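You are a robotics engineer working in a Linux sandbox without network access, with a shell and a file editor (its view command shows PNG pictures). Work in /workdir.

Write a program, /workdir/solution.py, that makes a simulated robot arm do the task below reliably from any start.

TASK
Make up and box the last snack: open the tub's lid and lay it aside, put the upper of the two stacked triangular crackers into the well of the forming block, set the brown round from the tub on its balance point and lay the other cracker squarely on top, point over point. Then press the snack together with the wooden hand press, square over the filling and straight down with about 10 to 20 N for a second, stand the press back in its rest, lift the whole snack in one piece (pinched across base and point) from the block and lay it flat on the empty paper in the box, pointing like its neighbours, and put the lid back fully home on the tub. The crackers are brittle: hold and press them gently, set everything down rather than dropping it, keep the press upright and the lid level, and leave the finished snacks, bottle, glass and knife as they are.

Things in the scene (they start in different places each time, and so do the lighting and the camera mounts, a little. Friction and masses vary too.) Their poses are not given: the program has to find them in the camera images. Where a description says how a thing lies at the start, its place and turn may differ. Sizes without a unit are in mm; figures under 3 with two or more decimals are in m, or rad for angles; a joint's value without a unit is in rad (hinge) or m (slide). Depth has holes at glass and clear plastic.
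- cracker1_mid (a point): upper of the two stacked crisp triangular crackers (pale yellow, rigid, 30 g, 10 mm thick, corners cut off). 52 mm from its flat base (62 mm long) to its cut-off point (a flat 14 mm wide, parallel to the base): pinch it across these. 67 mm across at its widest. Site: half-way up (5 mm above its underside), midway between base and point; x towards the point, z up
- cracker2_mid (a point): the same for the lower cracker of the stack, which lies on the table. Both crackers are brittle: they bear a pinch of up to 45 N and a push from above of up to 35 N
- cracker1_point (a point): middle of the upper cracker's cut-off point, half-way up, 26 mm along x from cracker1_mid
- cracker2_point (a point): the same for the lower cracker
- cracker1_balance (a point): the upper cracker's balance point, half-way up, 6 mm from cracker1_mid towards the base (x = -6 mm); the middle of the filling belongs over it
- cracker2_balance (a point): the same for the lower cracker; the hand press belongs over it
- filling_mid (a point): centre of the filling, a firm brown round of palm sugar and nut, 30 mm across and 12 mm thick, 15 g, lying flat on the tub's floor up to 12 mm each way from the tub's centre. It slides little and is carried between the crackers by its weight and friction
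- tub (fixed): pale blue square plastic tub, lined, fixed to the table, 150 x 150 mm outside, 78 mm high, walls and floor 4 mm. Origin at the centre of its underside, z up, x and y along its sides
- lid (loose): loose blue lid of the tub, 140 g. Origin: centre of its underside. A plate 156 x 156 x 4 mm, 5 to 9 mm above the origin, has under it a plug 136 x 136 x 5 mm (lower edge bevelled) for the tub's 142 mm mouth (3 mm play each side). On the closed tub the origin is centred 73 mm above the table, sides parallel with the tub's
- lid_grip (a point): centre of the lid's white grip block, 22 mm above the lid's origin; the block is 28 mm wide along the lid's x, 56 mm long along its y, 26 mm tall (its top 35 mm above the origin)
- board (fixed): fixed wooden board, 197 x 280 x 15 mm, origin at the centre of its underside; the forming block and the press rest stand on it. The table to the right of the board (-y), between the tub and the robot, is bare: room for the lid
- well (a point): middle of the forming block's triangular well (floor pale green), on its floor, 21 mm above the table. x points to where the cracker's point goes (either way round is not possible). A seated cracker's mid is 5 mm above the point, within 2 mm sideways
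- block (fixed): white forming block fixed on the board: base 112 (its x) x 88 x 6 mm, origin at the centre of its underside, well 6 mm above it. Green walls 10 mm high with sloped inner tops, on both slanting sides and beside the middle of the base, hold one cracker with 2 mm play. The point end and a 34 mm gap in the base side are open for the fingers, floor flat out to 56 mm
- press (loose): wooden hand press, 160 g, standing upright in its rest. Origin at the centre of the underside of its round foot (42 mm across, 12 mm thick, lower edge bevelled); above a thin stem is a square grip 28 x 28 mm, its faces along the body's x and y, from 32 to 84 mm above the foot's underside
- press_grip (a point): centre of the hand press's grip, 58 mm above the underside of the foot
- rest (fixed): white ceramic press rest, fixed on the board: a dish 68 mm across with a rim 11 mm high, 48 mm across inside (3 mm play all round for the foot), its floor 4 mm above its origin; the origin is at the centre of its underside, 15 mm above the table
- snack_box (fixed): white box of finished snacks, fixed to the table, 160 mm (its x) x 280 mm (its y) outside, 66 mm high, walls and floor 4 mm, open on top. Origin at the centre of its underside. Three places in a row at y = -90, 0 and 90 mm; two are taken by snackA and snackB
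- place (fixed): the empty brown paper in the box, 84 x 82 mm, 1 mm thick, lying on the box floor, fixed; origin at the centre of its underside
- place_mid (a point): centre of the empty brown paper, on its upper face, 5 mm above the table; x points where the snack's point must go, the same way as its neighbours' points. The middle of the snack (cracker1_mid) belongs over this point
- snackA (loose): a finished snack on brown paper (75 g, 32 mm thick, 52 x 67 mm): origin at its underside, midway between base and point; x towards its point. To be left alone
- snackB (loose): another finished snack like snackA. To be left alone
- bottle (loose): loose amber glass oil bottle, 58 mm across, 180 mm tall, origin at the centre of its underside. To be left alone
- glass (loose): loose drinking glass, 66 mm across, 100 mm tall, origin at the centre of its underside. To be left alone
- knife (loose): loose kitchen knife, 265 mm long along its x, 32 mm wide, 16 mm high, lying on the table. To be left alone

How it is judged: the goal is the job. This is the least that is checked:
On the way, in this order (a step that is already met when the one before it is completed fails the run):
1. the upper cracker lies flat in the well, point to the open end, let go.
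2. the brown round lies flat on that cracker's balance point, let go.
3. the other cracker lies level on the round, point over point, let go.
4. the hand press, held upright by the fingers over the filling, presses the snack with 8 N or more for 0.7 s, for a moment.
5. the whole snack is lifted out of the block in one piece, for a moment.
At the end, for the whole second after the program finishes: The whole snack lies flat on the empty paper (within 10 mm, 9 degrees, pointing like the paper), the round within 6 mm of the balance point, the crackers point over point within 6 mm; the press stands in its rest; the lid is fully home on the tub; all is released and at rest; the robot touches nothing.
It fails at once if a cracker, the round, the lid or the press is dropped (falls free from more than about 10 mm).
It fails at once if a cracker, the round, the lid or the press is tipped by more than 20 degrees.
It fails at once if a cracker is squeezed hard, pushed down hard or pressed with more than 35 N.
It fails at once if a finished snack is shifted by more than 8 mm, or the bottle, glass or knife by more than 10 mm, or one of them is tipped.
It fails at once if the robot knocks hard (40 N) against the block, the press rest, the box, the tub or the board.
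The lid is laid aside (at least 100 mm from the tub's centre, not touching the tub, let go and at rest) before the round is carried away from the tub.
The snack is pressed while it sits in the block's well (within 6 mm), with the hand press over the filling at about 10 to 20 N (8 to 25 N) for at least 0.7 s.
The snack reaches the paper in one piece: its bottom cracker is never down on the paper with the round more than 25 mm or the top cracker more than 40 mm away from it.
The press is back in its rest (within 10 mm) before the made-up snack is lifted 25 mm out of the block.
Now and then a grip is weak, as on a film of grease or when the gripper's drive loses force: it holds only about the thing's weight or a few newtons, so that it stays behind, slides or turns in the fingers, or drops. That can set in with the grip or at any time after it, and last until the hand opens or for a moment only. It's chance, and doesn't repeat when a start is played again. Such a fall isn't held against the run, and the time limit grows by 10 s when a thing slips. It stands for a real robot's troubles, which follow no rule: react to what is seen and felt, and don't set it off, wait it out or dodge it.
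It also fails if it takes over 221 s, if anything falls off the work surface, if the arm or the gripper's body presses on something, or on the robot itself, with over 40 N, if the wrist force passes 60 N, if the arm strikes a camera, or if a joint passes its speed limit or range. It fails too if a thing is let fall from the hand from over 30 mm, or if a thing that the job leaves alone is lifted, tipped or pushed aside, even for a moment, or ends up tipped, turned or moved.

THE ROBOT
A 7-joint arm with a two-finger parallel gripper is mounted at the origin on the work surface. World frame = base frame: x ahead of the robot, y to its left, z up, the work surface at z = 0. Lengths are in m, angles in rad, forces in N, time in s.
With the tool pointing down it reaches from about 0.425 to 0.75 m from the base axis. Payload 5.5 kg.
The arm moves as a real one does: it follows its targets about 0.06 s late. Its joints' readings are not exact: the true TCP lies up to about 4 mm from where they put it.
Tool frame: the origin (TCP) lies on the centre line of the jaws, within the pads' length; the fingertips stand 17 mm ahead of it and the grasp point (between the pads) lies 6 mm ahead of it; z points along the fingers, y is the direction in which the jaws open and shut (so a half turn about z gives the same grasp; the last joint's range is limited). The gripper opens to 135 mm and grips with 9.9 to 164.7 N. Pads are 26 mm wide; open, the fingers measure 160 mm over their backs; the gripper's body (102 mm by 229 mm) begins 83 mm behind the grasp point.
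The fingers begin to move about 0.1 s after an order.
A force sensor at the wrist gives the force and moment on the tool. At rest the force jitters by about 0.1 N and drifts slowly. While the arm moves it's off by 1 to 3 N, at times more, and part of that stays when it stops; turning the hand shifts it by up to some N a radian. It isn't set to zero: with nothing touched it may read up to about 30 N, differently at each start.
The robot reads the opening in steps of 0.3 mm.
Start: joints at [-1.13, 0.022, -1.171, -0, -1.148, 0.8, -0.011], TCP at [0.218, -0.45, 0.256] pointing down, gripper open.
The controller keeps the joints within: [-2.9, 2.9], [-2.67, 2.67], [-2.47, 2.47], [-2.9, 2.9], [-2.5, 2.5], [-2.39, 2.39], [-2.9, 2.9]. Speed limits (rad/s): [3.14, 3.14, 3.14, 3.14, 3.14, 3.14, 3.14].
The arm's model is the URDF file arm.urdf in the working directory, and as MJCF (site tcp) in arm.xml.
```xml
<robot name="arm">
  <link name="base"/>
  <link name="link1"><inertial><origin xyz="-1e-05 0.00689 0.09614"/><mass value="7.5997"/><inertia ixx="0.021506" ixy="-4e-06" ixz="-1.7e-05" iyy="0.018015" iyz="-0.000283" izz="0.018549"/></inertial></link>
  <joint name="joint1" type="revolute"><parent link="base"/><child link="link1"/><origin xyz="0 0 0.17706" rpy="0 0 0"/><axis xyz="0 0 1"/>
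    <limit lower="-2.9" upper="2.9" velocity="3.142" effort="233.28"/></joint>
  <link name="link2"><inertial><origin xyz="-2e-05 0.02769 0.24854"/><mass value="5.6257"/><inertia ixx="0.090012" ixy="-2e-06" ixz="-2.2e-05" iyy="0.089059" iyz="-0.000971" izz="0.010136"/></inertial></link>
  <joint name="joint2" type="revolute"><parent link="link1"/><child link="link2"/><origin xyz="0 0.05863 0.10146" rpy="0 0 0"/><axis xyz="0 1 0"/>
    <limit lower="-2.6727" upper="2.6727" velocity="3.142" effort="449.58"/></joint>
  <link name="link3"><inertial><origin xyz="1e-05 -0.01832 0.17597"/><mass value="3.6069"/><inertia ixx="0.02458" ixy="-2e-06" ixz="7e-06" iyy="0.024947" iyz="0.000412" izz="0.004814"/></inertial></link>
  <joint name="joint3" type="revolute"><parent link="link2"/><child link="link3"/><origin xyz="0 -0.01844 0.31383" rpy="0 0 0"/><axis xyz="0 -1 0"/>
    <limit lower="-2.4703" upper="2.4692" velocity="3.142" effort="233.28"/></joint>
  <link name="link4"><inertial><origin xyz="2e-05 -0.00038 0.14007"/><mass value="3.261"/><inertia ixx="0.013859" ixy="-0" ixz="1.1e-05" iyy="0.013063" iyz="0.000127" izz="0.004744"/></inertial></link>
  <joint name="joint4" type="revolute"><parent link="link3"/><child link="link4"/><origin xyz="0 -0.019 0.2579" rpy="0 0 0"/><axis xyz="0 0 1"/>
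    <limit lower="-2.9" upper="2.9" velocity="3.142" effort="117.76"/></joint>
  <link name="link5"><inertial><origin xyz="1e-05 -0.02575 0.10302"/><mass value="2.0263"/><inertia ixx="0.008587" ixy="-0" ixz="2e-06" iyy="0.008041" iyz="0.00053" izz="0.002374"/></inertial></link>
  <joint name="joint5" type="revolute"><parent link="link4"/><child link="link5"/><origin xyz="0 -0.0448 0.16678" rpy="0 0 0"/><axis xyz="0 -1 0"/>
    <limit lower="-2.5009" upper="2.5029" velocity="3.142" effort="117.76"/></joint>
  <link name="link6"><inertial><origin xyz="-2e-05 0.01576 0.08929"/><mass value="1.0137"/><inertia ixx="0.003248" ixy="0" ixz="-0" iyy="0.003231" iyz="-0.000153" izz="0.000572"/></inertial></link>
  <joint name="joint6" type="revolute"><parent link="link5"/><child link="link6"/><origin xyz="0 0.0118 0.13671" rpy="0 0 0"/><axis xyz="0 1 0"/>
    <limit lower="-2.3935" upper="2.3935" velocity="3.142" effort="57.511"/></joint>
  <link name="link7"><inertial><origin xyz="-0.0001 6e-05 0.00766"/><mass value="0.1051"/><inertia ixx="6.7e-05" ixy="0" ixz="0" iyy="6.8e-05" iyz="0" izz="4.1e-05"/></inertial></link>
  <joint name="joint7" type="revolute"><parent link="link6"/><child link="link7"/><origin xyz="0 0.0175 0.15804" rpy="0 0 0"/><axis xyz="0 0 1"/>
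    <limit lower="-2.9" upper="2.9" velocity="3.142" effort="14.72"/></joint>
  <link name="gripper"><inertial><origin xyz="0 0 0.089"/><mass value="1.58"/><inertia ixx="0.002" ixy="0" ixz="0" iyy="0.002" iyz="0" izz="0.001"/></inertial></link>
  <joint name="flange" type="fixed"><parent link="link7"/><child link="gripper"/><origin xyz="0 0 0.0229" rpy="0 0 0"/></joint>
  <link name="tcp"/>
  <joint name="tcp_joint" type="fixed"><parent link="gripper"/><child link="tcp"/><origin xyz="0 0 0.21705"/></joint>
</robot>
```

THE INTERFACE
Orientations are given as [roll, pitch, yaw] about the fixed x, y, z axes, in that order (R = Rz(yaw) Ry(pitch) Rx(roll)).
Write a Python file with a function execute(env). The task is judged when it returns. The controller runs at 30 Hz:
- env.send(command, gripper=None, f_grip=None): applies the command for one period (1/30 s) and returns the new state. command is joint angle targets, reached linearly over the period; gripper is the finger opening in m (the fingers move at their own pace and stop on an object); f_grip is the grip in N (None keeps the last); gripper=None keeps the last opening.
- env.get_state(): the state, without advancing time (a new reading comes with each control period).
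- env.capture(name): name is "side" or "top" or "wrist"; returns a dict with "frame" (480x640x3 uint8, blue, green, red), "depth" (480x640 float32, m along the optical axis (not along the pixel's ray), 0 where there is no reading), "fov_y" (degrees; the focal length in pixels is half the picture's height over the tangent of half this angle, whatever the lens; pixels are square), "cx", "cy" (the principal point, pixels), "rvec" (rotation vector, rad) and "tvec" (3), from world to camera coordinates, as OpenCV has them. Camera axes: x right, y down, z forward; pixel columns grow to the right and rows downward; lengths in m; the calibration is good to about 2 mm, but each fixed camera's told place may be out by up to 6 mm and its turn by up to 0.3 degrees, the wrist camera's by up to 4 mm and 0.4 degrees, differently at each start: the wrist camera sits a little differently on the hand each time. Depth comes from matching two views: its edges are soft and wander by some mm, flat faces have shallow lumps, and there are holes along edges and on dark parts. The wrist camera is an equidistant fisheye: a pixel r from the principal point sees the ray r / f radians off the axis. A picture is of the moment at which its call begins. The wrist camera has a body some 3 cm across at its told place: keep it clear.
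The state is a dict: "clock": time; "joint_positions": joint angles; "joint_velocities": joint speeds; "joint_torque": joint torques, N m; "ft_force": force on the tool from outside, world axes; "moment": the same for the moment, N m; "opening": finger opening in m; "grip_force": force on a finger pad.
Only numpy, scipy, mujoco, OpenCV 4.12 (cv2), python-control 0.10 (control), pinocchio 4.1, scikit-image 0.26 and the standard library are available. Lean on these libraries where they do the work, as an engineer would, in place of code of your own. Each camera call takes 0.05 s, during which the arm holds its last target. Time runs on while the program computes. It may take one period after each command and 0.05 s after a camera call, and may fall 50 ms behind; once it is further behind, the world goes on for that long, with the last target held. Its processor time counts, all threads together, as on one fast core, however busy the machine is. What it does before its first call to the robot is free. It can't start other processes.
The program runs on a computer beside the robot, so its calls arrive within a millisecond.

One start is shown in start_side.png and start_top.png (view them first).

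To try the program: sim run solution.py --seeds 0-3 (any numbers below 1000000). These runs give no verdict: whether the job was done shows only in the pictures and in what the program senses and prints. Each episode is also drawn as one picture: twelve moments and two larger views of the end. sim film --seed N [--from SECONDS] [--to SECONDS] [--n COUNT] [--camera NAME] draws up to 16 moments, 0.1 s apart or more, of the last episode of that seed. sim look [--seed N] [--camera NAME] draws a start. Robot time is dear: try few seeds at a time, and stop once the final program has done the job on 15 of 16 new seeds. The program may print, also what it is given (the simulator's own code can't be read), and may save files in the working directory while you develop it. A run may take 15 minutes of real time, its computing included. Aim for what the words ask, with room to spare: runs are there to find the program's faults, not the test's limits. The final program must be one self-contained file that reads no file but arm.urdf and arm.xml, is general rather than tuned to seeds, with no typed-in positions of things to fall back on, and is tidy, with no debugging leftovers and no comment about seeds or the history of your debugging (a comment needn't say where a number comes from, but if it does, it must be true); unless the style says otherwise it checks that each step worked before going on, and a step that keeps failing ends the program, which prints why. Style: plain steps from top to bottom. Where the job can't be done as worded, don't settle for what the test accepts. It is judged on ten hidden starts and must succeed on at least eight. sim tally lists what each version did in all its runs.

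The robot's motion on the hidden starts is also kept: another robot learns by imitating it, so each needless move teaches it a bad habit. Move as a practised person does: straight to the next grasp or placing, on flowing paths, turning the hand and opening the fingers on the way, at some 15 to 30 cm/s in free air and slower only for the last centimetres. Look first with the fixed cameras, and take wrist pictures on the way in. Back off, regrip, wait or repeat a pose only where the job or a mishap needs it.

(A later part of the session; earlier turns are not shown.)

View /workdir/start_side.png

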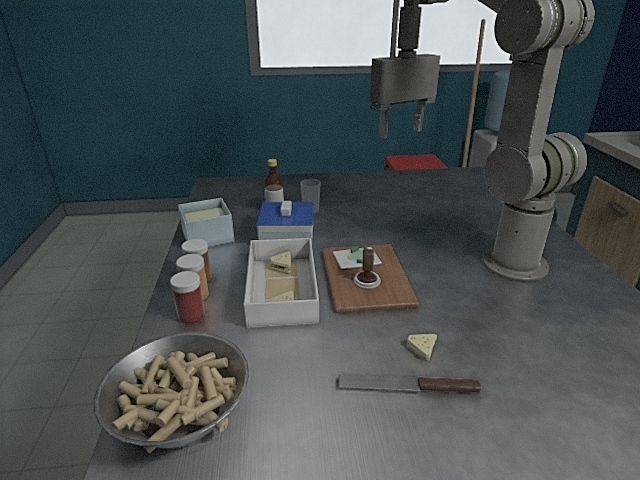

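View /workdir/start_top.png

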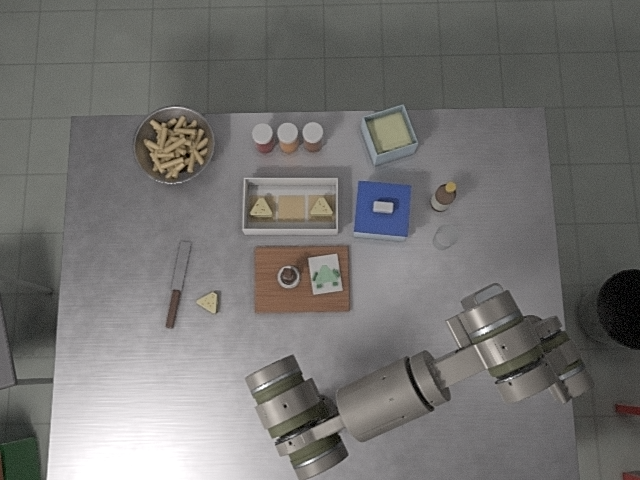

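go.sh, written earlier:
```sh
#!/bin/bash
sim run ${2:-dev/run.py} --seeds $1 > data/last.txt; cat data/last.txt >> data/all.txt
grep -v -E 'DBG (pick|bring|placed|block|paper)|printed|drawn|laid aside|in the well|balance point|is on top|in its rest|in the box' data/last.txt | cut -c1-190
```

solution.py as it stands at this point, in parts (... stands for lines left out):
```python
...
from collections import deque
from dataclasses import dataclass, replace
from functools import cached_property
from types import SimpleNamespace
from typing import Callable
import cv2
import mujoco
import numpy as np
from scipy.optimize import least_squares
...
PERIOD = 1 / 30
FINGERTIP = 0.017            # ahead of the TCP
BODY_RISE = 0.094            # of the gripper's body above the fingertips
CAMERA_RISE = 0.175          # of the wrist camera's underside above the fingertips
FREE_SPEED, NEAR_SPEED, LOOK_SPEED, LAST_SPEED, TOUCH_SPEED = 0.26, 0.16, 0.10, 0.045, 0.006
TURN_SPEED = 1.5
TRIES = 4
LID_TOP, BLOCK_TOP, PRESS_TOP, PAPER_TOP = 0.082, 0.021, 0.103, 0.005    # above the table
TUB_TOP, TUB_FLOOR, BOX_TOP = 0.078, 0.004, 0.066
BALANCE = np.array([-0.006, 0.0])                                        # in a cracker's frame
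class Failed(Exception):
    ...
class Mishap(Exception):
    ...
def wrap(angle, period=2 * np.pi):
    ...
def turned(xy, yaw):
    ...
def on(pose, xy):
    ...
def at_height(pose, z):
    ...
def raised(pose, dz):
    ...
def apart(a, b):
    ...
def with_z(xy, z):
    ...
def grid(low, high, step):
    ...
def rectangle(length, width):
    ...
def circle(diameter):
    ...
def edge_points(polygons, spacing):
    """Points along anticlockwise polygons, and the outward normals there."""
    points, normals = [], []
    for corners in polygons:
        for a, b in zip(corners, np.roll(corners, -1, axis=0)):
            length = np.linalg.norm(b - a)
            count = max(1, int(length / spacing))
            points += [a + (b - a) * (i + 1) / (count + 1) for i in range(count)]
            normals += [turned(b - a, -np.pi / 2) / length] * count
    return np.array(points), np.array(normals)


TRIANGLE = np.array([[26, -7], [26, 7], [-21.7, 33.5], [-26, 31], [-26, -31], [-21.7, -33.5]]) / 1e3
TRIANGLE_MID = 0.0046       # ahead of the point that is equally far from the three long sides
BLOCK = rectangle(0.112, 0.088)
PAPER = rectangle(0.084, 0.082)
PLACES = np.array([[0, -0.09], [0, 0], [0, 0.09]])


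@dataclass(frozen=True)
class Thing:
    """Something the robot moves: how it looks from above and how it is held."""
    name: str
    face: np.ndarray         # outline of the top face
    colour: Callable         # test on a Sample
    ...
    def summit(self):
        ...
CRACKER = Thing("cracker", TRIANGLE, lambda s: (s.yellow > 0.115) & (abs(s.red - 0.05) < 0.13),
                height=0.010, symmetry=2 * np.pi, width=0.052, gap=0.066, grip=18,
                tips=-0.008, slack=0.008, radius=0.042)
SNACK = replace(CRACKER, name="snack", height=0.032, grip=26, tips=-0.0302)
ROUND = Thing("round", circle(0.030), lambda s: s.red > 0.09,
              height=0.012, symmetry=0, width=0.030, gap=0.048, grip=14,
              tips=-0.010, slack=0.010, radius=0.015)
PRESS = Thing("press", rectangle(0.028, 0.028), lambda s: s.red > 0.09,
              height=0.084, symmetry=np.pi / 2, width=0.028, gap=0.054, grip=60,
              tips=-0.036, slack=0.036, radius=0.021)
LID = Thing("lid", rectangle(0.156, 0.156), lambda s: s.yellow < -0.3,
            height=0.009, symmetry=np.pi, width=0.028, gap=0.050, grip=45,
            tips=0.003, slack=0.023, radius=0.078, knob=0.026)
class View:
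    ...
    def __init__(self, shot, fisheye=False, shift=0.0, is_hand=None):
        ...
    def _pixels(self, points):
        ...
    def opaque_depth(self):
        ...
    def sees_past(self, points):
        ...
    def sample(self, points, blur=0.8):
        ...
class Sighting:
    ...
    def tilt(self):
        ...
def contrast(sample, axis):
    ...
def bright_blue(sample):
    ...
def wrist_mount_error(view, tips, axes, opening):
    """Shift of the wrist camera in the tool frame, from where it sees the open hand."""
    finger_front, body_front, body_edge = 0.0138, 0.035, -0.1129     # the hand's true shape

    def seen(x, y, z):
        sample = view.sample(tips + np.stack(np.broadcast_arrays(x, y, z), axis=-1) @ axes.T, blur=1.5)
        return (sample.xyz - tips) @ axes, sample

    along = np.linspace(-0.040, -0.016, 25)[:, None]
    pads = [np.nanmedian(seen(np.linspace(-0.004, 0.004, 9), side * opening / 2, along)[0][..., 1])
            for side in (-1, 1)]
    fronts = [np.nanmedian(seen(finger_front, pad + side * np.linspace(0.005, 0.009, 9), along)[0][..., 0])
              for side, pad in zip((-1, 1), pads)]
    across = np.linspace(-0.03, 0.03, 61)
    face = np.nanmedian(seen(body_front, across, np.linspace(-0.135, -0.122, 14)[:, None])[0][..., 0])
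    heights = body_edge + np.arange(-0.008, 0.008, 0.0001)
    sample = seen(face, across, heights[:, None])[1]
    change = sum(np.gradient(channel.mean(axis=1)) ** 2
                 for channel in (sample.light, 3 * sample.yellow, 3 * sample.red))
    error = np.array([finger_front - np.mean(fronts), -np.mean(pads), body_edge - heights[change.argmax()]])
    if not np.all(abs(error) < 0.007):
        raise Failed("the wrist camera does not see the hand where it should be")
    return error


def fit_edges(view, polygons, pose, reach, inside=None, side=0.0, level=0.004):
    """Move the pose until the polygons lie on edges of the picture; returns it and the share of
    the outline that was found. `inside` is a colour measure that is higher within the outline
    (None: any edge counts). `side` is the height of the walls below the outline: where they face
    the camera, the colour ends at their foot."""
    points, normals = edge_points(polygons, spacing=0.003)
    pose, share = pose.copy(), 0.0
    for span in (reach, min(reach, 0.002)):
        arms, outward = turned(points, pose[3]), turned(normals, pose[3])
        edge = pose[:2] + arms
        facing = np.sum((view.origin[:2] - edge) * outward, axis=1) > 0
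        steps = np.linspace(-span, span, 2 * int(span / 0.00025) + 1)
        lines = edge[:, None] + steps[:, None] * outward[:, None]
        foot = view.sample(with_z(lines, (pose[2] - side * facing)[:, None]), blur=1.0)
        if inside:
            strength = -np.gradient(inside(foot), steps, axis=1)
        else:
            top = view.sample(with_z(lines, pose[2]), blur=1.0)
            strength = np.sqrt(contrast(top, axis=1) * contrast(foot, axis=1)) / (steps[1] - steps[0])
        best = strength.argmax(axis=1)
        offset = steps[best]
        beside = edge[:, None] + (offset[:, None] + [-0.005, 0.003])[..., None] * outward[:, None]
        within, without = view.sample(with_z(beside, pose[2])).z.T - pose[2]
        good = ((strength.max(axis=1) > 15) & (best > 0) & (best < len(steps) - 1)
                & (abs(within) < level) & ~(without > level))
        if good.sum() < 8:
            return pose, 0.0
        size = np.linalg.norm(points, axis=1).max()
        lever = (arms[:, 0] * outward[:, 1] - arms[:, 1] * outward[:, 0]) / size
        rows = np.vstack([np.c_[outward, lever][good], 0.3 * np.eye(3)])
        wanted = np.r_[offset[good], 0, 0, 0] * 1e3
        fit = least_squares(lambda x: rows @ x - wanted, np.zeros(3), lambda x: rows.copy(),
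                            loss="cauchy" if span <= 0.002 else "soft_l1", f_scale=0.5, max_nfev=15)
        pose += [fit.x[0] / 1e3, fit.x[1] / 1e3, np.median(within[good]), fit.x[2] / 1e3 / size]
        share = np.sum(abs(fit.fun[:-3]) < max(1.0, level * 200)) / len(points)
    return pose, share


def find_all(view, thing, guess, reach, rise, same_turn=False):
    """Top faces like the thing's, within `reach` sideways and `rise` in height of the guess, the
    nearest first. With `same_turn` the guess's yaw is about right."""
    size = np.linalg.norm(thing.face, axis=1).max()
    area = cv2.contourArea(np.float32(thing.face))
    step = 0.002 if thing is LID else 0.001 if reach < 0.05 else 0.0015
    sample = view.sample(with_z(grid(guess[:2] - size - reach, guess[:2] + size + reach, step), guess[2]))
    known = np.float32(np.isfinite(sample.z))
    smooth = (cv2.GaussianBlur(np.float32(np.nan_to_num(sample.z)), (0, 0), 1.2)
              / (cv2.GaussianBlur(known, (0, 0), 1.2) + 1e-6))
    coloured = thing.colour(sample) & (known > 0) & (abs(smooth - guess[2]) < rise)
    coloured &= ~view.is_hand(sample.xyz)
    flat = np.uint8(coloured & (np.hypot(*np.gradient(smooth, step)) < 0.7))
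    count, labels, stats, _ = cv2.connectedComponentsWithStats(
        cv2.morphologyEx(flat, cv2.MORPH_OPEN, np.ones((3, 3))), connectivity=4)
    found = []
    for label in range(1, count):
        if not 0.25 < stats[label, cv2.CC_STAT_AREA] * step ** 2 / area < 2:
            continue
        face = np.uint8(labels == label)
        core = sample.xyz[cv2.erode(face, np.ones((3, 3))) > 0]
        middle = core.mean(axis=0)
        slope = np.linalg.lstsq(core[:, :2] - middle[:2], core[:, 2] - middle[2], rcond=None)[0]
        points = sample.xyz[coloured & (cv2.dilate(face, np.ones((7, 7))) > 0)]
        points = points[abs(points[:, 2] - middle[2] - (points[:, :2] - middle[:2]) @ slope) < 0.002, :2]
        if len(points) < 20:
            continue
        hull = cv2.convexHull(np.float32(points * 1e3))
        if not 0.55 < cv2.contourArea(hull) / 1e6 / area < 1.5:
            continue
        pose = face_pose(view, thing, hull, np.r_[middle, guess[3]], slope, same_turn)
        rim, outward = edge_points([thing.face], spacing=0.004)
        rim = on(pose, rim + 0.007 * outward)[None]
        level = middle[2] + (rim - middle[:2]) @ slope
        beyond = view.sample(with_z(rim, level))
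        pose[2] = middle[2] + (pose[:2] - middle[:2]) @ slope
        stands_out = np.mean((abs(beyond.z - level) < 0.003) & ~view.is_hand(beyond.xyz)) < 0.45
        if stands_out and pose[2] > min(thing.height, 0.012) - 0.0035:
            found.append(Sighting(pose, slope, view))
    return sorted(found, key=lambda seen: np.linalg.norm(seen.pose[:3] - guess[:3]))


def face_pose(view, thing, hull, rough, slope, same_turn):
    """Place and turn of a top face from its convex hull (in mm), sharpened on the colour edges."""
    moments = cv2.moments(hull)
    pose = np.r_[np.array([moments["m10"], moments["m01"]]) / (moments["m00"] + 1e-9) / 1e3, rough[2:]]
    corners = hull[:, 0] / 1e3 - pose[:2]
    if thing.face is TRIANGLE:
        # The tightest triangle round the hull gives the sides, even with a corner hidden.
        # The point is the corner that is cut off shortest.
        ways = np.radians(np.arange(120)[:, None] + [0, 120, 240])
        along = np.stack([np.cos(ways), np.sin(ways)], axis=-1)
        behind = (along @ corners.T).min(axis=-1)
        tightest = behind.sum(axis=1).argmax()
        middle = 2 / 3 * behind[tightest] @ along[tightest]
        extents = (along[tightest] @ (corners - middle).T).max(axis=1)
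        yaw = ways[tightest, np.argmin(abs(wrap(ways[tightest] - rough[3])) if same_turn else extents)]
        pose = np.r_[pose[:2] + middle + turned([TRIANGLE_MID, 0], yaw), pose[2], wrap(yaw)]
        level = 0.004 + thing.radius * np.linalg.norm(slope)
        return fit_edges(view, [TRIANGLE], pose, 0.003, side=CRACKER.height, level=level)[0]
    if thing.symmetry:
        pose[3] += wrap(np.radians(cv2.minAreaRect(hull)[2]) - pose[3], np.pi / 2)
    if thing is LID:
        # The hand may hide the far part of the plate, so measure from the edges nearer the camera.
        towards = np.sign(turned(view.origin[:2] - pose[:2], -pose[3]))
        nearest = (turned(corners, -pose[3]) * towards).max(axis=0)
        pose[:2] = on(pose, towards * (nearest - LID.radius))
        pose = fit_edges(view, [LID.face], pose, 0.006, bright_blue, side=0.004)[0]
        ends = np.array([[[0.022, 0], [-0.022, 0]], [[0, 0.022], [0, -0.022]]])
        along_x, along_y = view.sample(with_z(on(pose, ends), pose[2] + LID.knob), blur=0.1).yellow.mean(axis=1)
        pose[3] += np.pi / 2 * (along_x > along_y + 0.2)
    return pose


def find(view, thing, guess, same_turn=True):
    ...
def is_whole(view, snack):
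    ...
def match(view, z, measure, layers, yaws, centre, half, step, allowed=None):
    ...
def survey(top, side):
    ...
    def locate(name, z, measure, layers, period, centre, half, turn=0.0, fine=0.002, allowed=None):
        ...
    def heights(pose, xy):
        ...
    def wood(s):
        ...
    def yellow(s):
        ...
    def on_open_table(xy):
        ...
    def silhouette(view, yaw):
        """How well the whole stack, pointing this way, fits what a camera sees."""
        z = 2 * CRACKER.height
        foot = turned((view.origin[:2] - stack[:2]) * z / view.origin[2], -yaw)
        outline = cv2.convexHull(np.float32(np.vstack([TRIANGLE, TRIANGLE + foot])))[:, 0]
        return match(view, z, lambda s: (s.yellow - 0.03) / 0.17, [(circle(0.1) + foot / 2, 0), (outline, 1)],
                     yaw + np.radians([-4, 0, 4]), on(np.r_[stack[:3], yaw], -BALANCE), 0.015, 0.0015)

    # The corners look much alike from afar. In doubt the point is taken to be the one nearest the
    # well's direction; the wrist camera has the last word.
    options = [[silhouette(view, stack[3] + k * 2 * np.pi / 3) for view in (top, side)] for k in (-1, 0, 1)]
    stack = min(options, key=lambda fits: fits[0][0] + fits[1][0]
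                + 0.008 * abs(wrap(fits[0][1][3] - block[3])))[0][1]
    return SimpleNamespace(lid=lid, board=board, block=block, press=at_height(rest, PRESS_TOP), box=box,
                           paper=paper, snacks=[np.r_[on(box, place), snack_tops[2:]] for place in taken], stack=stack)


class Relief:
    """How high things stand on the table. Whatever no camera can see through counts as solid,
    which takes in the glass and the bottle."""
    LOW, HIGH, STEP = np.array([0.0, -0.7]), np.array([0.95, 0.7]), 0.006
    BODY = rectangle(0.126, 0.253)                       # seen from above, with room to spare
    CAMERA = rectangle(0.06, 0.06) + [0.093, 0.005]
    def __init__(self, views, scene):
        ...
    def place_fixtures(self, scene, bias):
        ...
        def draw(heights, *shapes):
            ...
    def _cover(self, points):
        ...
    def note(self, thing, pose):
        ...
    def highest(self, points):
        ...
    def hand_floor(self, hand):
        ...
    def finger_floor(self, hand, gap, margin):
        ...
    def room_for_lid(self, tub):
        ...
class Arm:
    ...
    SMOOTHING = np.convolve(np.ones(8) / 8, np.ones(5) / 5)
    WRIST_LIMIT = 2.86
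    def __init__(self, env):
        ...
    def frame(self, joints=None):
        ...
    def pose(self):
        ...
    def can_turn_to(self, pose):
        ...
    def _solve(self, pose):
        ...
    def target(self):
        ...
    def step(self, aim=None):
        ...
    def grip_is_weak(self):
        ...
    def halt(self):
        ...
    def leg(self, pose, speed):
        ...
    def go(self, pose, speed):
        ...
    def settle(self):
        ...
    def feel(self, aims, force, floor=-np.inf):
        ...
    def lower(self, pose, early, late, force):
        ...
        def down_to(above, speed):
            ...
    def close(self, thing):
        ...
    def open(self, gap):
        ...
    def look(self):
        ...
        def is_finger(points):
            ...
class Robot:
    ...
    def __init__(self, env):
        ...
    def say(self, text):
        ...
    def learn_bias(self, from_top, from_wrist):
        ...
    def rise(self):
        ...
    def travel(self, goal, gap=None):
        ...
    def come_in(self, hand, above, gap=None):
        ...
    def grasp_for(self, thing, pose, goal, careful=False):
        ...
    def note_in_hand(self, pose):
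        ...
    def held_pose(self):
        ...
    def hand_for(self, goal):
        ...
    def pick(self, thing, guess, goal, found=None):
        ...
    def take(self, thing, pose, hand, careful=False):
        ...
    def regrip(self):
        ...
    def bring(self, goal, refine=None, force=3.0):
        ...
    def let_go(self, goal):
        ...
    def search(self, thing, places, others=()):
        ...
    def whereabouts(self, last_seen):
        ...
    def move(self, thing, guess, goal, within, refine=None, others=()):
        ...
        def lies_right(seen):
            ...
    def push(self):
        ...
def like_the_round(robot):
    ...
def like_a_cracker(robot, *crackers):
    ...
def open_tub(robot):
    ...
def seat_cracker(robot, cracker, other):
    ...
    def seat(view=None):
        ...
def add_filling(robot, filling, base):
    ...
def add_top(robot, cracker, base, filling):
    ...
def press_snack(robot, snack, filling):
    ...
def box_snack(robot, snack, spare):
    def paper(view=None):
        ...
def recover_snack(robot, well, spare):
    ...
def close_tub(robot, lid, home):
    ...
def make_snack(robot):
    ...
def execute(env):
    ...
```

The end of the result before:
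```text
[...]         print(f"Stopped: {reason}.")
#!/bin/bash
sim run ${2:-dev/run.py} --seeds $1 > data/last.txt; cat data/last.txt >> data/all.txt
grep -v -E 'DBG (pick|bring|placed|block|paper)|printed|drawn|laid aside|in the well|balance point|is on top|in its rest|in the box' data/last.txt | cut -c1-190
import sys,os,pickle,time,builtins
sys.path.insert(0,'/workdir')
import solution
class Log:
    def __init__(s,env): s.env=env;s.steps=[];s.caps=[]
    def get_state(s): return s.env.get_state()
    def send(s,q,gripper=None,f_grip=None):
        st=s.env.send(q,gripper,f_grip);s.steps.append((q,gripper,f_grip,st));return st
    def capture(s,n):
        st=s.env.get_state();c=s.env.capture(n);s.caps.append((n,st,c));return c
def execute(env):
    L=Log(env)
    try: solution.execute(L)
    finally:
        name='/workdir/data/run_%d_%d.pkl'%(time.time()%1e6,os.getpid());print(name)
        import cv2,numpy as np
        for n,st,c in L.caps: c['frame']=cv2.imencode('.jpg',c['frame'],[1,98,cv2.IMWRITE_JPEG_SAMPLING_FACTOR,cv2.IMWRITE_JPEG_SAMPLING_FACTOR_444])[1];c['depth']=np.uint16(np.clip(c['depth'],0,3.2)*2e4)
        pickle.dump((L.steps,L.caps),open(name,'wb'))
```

```bash
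cd /workdir && python - <<'E'
s=open('solution.py').read()
def rep(a,b):
    global s
    assert s.count(a)==1,a
    s=s.replace(a,b)
rep("# test on a Sample","# test on what View.sample returns")
rep("# the hand's true shape","# tool frame, from the fingertips")
rep("""        middle = core.mean(axis=0)
""","""        core = core[np.isfinite(core[:, 2])]
        if len(core) < 6:
            continue
        middle = core.mean(axis=0)
""")
rep("""    for span in (reach, min(reach, 0.002)):
""","""    for span, loss in ((reach, "soft_l1"), (0.002, "cauchy")):
""")
rep("""                            loss="cauchy" if span <= 0.002 else "soft_l1", f_scale=0.5, max_nfev=15)""","""                            loss=loss, f_scale=0.5, max_nfev=15)""")
rep("""        share = np.sum(abs(fit.fun[:-3]) < max(1.0, level * 200)) / len(points)""","""        share = np.sum(abs(fit.fun[:-3]) < 1.0) / len(points)""")
rep("""    the camera, the colour ends at their foot.\"\"\"""","""    the camera, the colour ends at their foot. The face within must lie within `level` of the
    pose's height.\"\"\"""")
rep("""                           paper=paper, snacks=[np.r_[on(box, place), snack_tops[2:]] for place in taken], stack=stack)""","""                           paper=paper, stack=stack,
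                           snacks=[np.r_[on(box, place), snack_tops[2:]] for place in taken])""")
open('solution.py','w').write(s)
E
grep -n "fit_edges(" solution.py; dev/go.sh 19-20; cat dev/pr.py
```

```text
232:def fit_edges(view, polygons, pose, reach, inside=None, side=0.0, level=0.004):
333:        return fit_edges(view, [TRIANGLE], pose, 0.003, side=CRACKER.height, level=level)[0]
341:        pose = fit_edges(view, [LID.face], pose, 0.006, bright_blue, side=0.004)[0]
413:    lid = at_height(fit_edges(top, [LID.face], lid, 0.008, lambda s: -s.yellow, level=0.04)[0], LID_TOP)
420:    block = at_height(fit_edges(top, [BLOCK], block, 0.006, lambda s: -s.red, level=0.04)[0], BLOCK_TOP)
426:    box = at_height(fit_edges(top, [PAPER + place for place in PLACES], box, 0.004, lambda s: s.yellow,
1007:            fitted, share = fit_edges(view, [BLOCK], block, 0.009, lambda s: -s.red, side=0.006)
1056:            fitted, share = fit_edges(view, [PAPER], pose, 0.006, lambda s: s.yellow)
seed 19: ran (54.18 s, 0.36 s of it while the program computed)
  peaks (forces smoothed over 0.04 s; joint_speed as a share of its limit): {'wrist_N': 13.97, 'joint_speed': 0.29}
     35.9 s  pressed with 14 N
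     52.0 s  the lid is home
    /workdir/data/run_224786_22615.pkl
seed 20: ran (60.82 s, 0.37 s of it while the program computed)
  peaks (forces smoothed over 0.04 s; joint_speed as a share of its limit): {'wrist_N': 20.92, 'joint_speed': 0.31}
     30.1 s  the grip on the cracker is weak
     42.4 s  pressed with 16 N
     58.5 s  the lid is home
    /workdir/data/run_224774_22614.pkl
2 run
import sys
from common import *
for f in sys.argv[1:]:
    steps,caps=load(f);x=[s for s in steps if s[2]==60 and s[3]['grip_force']>30]
    F=np.array([s[3]['ft_force'][2] for s in x]);P=np.array([fk(s[3]['joint_positions'])[0] for s in x])
    i=np.flatnonzero(np.convolve(F-np.median(F[:60])>8,np.ones(20),'same')>18)[0]-25
    print(f,(F[i:i+70]-np.median(F[i-8:i])).round().astype(int).tolist(),((P[i+55]-P[i])*1e3).round(1))
```

```bash
cd /workdir/dev && python pr.py 22615 22614; cd ..; cat data/last.txt
```

```text
22615 [0, 2, 6, 10, 13, 15, 13, 5, 1, 1, 1, 1, 1, 1, 1, 1, 10, 13, 14, 14, 14, 14, 15, 15, 15, 15, 15, 15, 14, 15, 14, 15, 15, 14, 15, 14, 15, 14, 15, 14, 14, 15, 14, 14, 15, 14, 14, 14, 14, 14, 14, 14, 14, 15, 14, -1, -2, -1, -2, -2, -1, -2, -1, 1, 0, 0, 1, 2, 1, 2] [ 0.4 -0.  -0. ]
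22614 [0, 5, 8, 11, 14, 17, 14, 4, 1, 1, 1, 1, 1, 1, 1, 1, 8, 13, 15, 16, 16, 16, 16, 16, 16, 16, 16, 16, 16, 16, 16, 16, 16, 16, 16, 16, 16, 16, 16, 16, 16, 16, 16, 16, 16, 16, 16, 16, 16, 16, 16, 16, 16, 16, 16, 15, -1, -2, -3, -2, -1, 0, -2, -1, 0, 1, 2, 3, 3, 2] [ 0.5 -0.1 -0.2]
seed 19: ran (54.18 s, 0.36 s of it while the program computed)
  peaks (forces smoothed over 0.04 s; joint_speed as a share of its limit): {'wrist_N': 13.97, 'joint_speed': 0.29}
  printed:
      6.7 s  the lid is laid aside
     14.8 s  the first cracker is in the well
     21.6 s  the round is on its balance point
     28.8 s  the second cracker is on top
     35.9 s  pressed with 14 N
     39.0 s  the press is back in its rest
     45.0 s  the snack is in the box
     52.0 s  the lid is home
    /workdir/data/run_224786_22615.pkl
seed 20: ran (60.82 s, 0.37 s of it while the program computed)
  peaks (forces smoothed over 0.04 s; joint_speed as a share of its limit): {'wrist_N': 20.92, 'joint_speed': 0.31}
  printed:
      6.4 s  the lid is laid aside
     14.3 s  the first cracker is in the well
     26.6 s  the round is on its balance point
     30.1 s  the grip on the cracker is weak
     35.1 s  the second cracker is on top
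     42.4 s  pressed with 16 N
     45.5 s  the press is back in its rest
     51.4 s  the snack is in the box
     58.5 s  the lid is home
    /workdir/data/run_224774_22614.pkl
seed 19 drawn, picture: /workdir/pics/film_46_19.png
seed 20 drawn, picture: /workdir/pics/film_46_20.png
2 run
```

```bash
cd /workdir/dev && cat tr.py; python tr.py 22614 17:27:3
```

View /workdir/pics/film_46_20.png

```text
import sys
from common import *
steps,caps=load(sys.argv[1])
for r in sys.argv[2:]:
  a,b,*k=map(float,r.split(':'));k=int(k[0]) if k else 1
  for q,g,f,s in [x for x in steps if a<=x[3]['clock']<=b][::k]:
    p,R=fk(s['joint_positions']);pc,Rc=fk(q)
    print('%.2f'%s['clock'],((p+.017*R[:,2])*1e3).round(1),((p+.017*R[:,2]-pc-.017*Rc[:,2])*1e3).round(2),s['ft_force'].round(1),g and round(g,3),round(s['opening'],4),round(s['grip_force'],1))
  print()
17.02 [ 503.  -298.5    9.3] [-0.1  -0.18  1.41] [ 6.9 -1.   1.2] 0.048 0.0481 0.0
17.12 [ 503.1 -298.3    6.9] [-0.01 -0.05  0.59] [ 6.7 -1.2  1. ] 0.048 0.0481 0.0
17.22 [ 503.2 -298.3    6. ] [ 0.05 -0.    0.07] [ 6.7 -1.3  1.2] 0.012 0.0481 0.0
17.32 [ 503.2 -298.3    5.9] [0.07 0.01 0.01] [ 6.6 -0.9  1.2] 0.012 0.0412 0.0
17.42 [ 503.2 -298.3    5.9] [0.08 0.02 0.02] [ 6.8 -1.1  0.9] 0.012 0.0294 14.0
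17.52 [ 503.2 -298.3    5.9] [ 0.08  0.02 -0.05] [ 6.5 -1.   0.9] 0.012 0.0294 14.0
17.62 [ 503.2 -298.3    5.9] [ 0.07  0.02 -0.57] [ 6.7 -1.2  1. ] 0.012 0.0294 9.2
17.72 [ 503.2 -298.3    5.9] [ 0.08  0.02 -2.31] [ 6.7 -1.2  1. ] 0.012 0.0298 8.1
17.82 [ 501.7 -297.3    6. ] [-1.46  0.95 -7.89] [ 6.5 -1.2 -0.2] 0.012 0.0298 8.1
17.92 [ 499.6 -296.    11.5] [ -3.57   2.23 -13.98] [ 6.8 -1.1 -1.9] 0.012 0.0298 8.1
18.02 [ 500.2 -296.4   26.6] [ -2.9    1.83 -16.19] [ 6.1 -2.1 -0.1] 0.012 0.0298 8.1
18.12 [ 500.8 -296.8   46. ] [ -2.27   1.44 -17.02] [ 6.4 -1.8  1.5] 0.012 0.0298 8.1
18.22 [ 500.6 -296.4   66.6] [ -1.85  -0.25 -15.86] [ 6.9 -2.4  2.1] 0.012 0.0298 8.1
18.32 [ 496.3 -289.8   84.1] [ -3.27  -3.29 -11.64] [ 6.5 -3.5  2.6] 0.012 0.0298 8.1
18.42 [ 492.6 -276.4   95.5] [-1.24 -8.93 -5.77] [ 6.1 -2.9  1.9] 0.012 0.0298 8.1
18.52 [ 488.8 -255.9  101.7] [  2.39 -13.22  -0.32] [ 6.8 -2.4  3.6] 0.012 0.0298 8.1
18.62 [ 480.9 -230.3  102. ] [  2.24 -13.18   0.12] [7.2 0.8 0.6] 0.012 0.0298 8.1
18.72 [ 473.1 -204.6  101.8] [  2.12 -12.99   0.58] [ 6.1 -1.5  1.3] 0.012 0.0298 8.1
18.82 [ 465.5 -179.2  100.7] [  2.09 -12.9    1.31] [ 6.1 -1.9  0.9] 0.012 0.0298 8.1
18.92 [ 457.3 -154.    98.6] [  1.47 -12.68   1.77] [ 7.2 -1.1  0.9] 0.012 0.0298 8.1
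19.02 [ 449.  -128.8   95.8] [  0.64 -12.54   1.78] [ 6.9 -2.4  1.5] 0.012 0.0298 8.1
19.12 [ 441.1 -103.9   93. ] [  0.21 -12.44   1.87] [ 5.2 -1.5  0.7] 0.012 0.0298 8.1
19.22 [433.4 -80.4  89.9] [ -1.12 -10.02   2.71] [ 8.2 -1.6  0.6] 0.012 0.0298 8.1
19.32 [427.  -63.   84.7] [-3.78 -5.04  4.14] [ 7.3 -1.1  1.8] 0.012 0.0298 8.1
19.47 [426.9 -54.9  76.9] [-2.67 -0.9   5.27] [5.8 0.4 2. ] 0.012 0.0298 8.1
19.57 [427.7 -53.7  67.2] [-1.7   0.32  5.43] [ 7.6 -1.   1.8] 0.012 0.0298 8.1
19.67 [428.2 -53.8  57.3] [-1.09  0.63  4.59] [ 7.2 -1.6  0.1] 0.012 0.0298 8.1
19.77 [428.4 -53.8  48.8] [-0.71  0.94  3.63] [ 6.9 -2.   0.4] 0.012 0.0298 8.1
19.87 [428.8 -53.9  42.4] [-0.28  1.04  2.81] [ 6.9 -0.7  0.9] 0.012 0.0298 8.1
19.97 [429.2 -53.9  38.3] [0.12 1.01 2.04] [ 7.4 -0.7 -0.3] 0.012 0.0298 8.1
20.07 [429.5 -54.   36.1] [0.39 0.97 1.51] [ 6.7 -0.9  1.3] 0.012 0.0298 8.1
20.17 [429.6 -54.   35.2] [0.56 0.94 1.27] [ 6.5 -0.9  0.6] 0.012 0.0298 8.1
20.27 [429.7 -54.   34.7] [0.66 0.93 1.36] [ 6.7 -1.1  1.2] 0.012 0.0298 8.1
20.37 [429.8 -54.3  34.2] [0.7  0.61 1.44] [ 6.6 -1.2  1.3] 0.012 0.0298 8.1
20.47 [429.8 -54.6  33.6] [0.7  0.28 1.51] [ 6.5 -0.9  0.9] 0.012 0.0298 8.1
20.57 [429.8 -54.8  33.1] [0.73 0.08 1.57] [ 6.6 -1.   1. ] 0.012 0.0298 8.1
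20.67 [429.9 -54.9  32.6] [ 0.77 -0.02  1.66] [ 5.9 -1.2  2.3] 0.012 0.0298 8.1
20.77 [429.8 -55.   31.6] [ 0.69 -0.06  1.22] [ 7.7 -1.   1.4] 0.012 0.0298 8.1
20.87 [429.9 -55.   31.4] [ 0.12 -0.04 -0.16] [ 6.5 -1.2  4.9] 0.048 0.0298 8.1
20.97 [429.8 -55.   31.4] [ 0.01 -0.03 -0.17] [ 3.2 -1.3  8.2] 0.048 0.0366 3.6
21.12 [429.6 -55.   31.4] [-0.14 -0.04 -0.18] [-4.1 -2.  17.3] 0.048 0.0474 8.1
21.22 [429.6 -55.   31.4] [-0.17 -0.03 -0.51] [-5.  -2.4 17.4] 0.048 0.0477 8.1
21.32 [429.6 -55.   31.4] [-0.17 -0.04 -1.63] [-5.7 -2.2 17.8] 0.048 0.0477 8.2
21.42 [429.3 -55.   31.6] [-0.45  0.02 -5.44] [ 7.9 -2.5  2.2] 0.048 0.0481 0.7
21.52 [427.6 -54.7  36.3] [-2.17  0.28 -9.96] [ 6.2 -0.4 -1.5] 0.048 0.0481 0.0
21.62 [427.9 -54.7  48.9] [ -2.43   0.11 -12.09] [ 7.3 -0.3 -0.1] 0.048 0.0481 0.0
21.72 [430.  -55.   67.1] [ -2.    -0.55 -12.19] [ 6.3 -2.1 -0.8] 0.048 0.0481 0.0
21.82 [432.2 -55.3  84.9] [-1.8  -1.32 -8.3 ] [ 7.3 -0.7  2.4] 0.048 0.0481 0.0
21.97 [434.4 -55.7  95.7] [-0.8  -1.91 -0.46] [ 6.6 -1.6  1.8] 0.048 0.0481 0.0
22.07 [434.5 -55.7  94.9] [-0.79 -1.79  5.26] [ 7.1 -1.4  3.8] 0.048 0.0481 0.0
22.17 [435.8 -55.5  87.8] [ 0.85 -1.28  6.83] [ 7.5 -0.5  3.3] 0.048 0.0481 0.0
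22.27 [435.2 -55.2  77.5] [ 0.46 -0.71  5.33] [ 7.9 -1.2  0.9] 0.048 0.0481 0.0
22.37 [434.4 -54.9  67.6] [-0.25 -0.32  4.05] [ 7.4 -1.6  1. ] 0.048 0.0481 0.0
22.47 [434.2 -54.6  59.4] [-0.43 -0.08  2.35] [ 7.9 -1.4  0.6] 0.048 0.0481 0.0
22.57 [434.2 -54.5  54.2] [-0.45  0.06  0.74] [ 8.1 -0.6  1.6] 0.048 0.0481 0.0
22.67 [434.2 -54.4  51.7] [-0.43  0.11  0.02] [ 7.3 -0.8  0.7] 0.048 0.0481 0.0
22.77 [434.3 -54.4  50.3] [-0.36  0.12  0.1 ] [ 7.1 -1.7  1.3] 0.048 0.0481 0.0
22.87 [434.4 -54.4  48.9] [-0.28  0.11  0.22] [ 7.4 -1.1  1.2] 0.048 0.0481 0.0
22.97 [434.4 -54.4  47.5] [-0.23  0.1   0.31] [ 7.3 -1.1  1.1] 0.048 0.0481 0.0
23.07 [434.4 -54.4  46.1] [-0.19  0.1   0.41] [ 7.8 -1.1  0.7] 0.048 0.0481 0.0
23.17 [434.5 -54.4  44.7] [-0.14  0.09  0.52] [ 7.3 -1.2  0.8] 0.048 0.0481 0.0
23.27 [434.6 -54.5  43.3] [-0.07  0.08  0.65] [ 7.2 -1.1  1.1] 0.048 0.0481 0.0
23.37 [434.6 -54.5  41.9] [0.01 0.07 0.79] [ 6.7 -1.1  1. ] 0.048 0.0481 0.0
23.47 [434.7 -54.5  40.6] [0.09 0.06 0.94] [ 7.2 -1.1  1.5] 0.048 0.0481 0.0
23.57 [434.8 -54.5  39.3] [0.18 0.05 1.11] [ 7.1 -1.2  0.8] 0.048 0.0481 0.0
23.67 [434.9 -54.5  37.9] [0.27 0.03 1.27] [ 7.1 -1.1  1. ] 0.048 0.0481 0.0
23.77 [435.  -54.5  36.6] [0.37 0.02 1.44] [ 6.5 -1.   0.6] 0.048 0.0481 0.0
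23.87 [435.1 -54.5  35.4] [0.47 0.   1.46] [ 7.1 -1.5  0.6] 0.048 0.0481 0.0
23.97 [435.2 -54.5  34.5] [ 0.54 -0.    1.3 ] [ 7.1 -1.3  0.7] 0.048 0.0481 0.0
24.07 [435.2 -54.5  34. ] [ 0.58 -0.02  1.12] [ 7.1 -1.4  0.6] 0.012 0.0481 0.0
24.17 [435.2 -54.5  34. ] [ 0.59 -0.01  1.05] [ 7.2 -1.5  1. ] 0.012 0.0458 0.0
24.27 [435.2 -54.5  34. ] [ 0.59 -0.02  1.06] [ 6.9 -1.3  1. ] 0.012 0.0294 13.0
24.37 [435.2 -54.5  34. ] [ 0.59 -0.01  1.04] [ 7.2 -1.3  0.8] 0.012 0.0294 14.0
24.47 [435.2 -54.5  33.8] [ 0.58 -0.02  0.59] [ 7.2 -0.9 13.6] 0.012 0.0294 14.0
24.57 [435.2 -54.5  33.8] [ 0.59 -0.01 -0.54] [ 7.1 -1.1 13.8] 0.012 0.0294 14.0
24.67 [435.1 -54.5  33.9] [ 0.5  -0.   -4.46] [ 9.4 -1.4  0.3] 0.012 0.0294 14.0
24.77 [432.8 -54.2  38. ] [-1.68  0.31 -9.94] [ 6.3 -0.3 -0.4] 0.012 0.0294 14.0
24.87 [431.5 -54.   49.6] [ -1.8    0.31 -13.34] [ 7.8 -1.1  0. ] 0.012 0.0294 14.0
24.97 [429.8 -53.8  63.4] [ -1.67   0.27 -11.55] [ 6.6 -1.4  2.3] 0.012 0.0294 14.0
25.12 [428.6 -53.6  73.8] [-1.27  0.21 -2.88] [ 7.1 -1.2  1.2] 0.012 0.0294 14.0
25.22 [429.2 -53.7  74.4] [-0.23  0.14  5.31] [ 6.9 -0.9  2.9] 0.012 0.0294 14.0
25.32 [430.2 -53.8  66. ] [0.87 0.21 7.36] [ 8.  -1.4  0.9] 0.012 0.0294 14.0
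25.42 [430.  -53.8  55.3] [0.81 0.49 5.81] [ 5.7 -2.1  0.4] 0.012 0.0294 14.0
25.52 [429.5 -53.8  46.6] [0.43 0.72 4.02] [ 7.6 -0.3  0.9] 0.012 0.0294 14.0
25.62 [429.5 -53.7  41. ] [0.42 0.76 2.61] [ 6.9 -0.9  0.3] 0.012 0.0294 14.0
25.72 [429.6 -53.8  38. ] [0.52 0.74 1.78] [ 6.9 -1.5  0.7] 0.012 0.0294 14.0
25.82 [429.7 -53.8  36.6] [0.6  0.74 1.35] [ 7.3 -1.4  0.9] 0.012 0.0294 14.0
25.92 [429.7 -53.8  36. ] [0.65 0.73 1.32] [ 6.9 -1.4  1.3] 0.012 0.0294 14.0
26.02 [429.8 -53.8  35.5] [0.69 0.72 1.38] [ 7.3 -1.2  1.2] 0.012 0.0294 14.0
26.12 [429.8 -53.8  34.9] [0.72 0.72 1.44] [ 6.8 -1.3  0.8] 0.012 0.0294 14.0
26.22 [429.8 -53.9  34.4] [0.73 0.58 1.49] [ 6.8 -1.3  1.1] 0.012 0.0294 14.0
26.32 [429.8 -54.2  33.9] [0.75 0.28 1.62] [5.  1.2 7.9] 0.012 0.0294 14.0
26.42 [429.9 -54.2  33.9] [ 0.02 -0.02 -0.02] [3.9 1.9 9.4] 0.048 0.0294 14.0
26.52 [429.9 -54.3  33.8] [ 0.04 -0.05 -0.05] [ 6.7 -1.4  0.8] 0.048 0.0363 0.0
26.67 [429.9 -54.3  33.8] [ 0.06 -0.04 -0.07] [ 7.3 -1.2  1.1] 0.048 0.0474 0.0
26.77 [429.9 -54.3  33.9] [ 0.06 -0.05 -0.39] [ 7.3 -1.1  1.2] 0.048 0.0481 0.0
26.87 [429.9 -54.3  33.8] [ 0.06 -0.05 -1.51] [ 7.2 -1.1  1.1] 0.048 0.0481 0.0
26.97 [429.1 -54.2  34. ] [-0.72  0.06 -5.36] [ 7.1 -1.   0.4] 0.048 0.0481 0.0
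```

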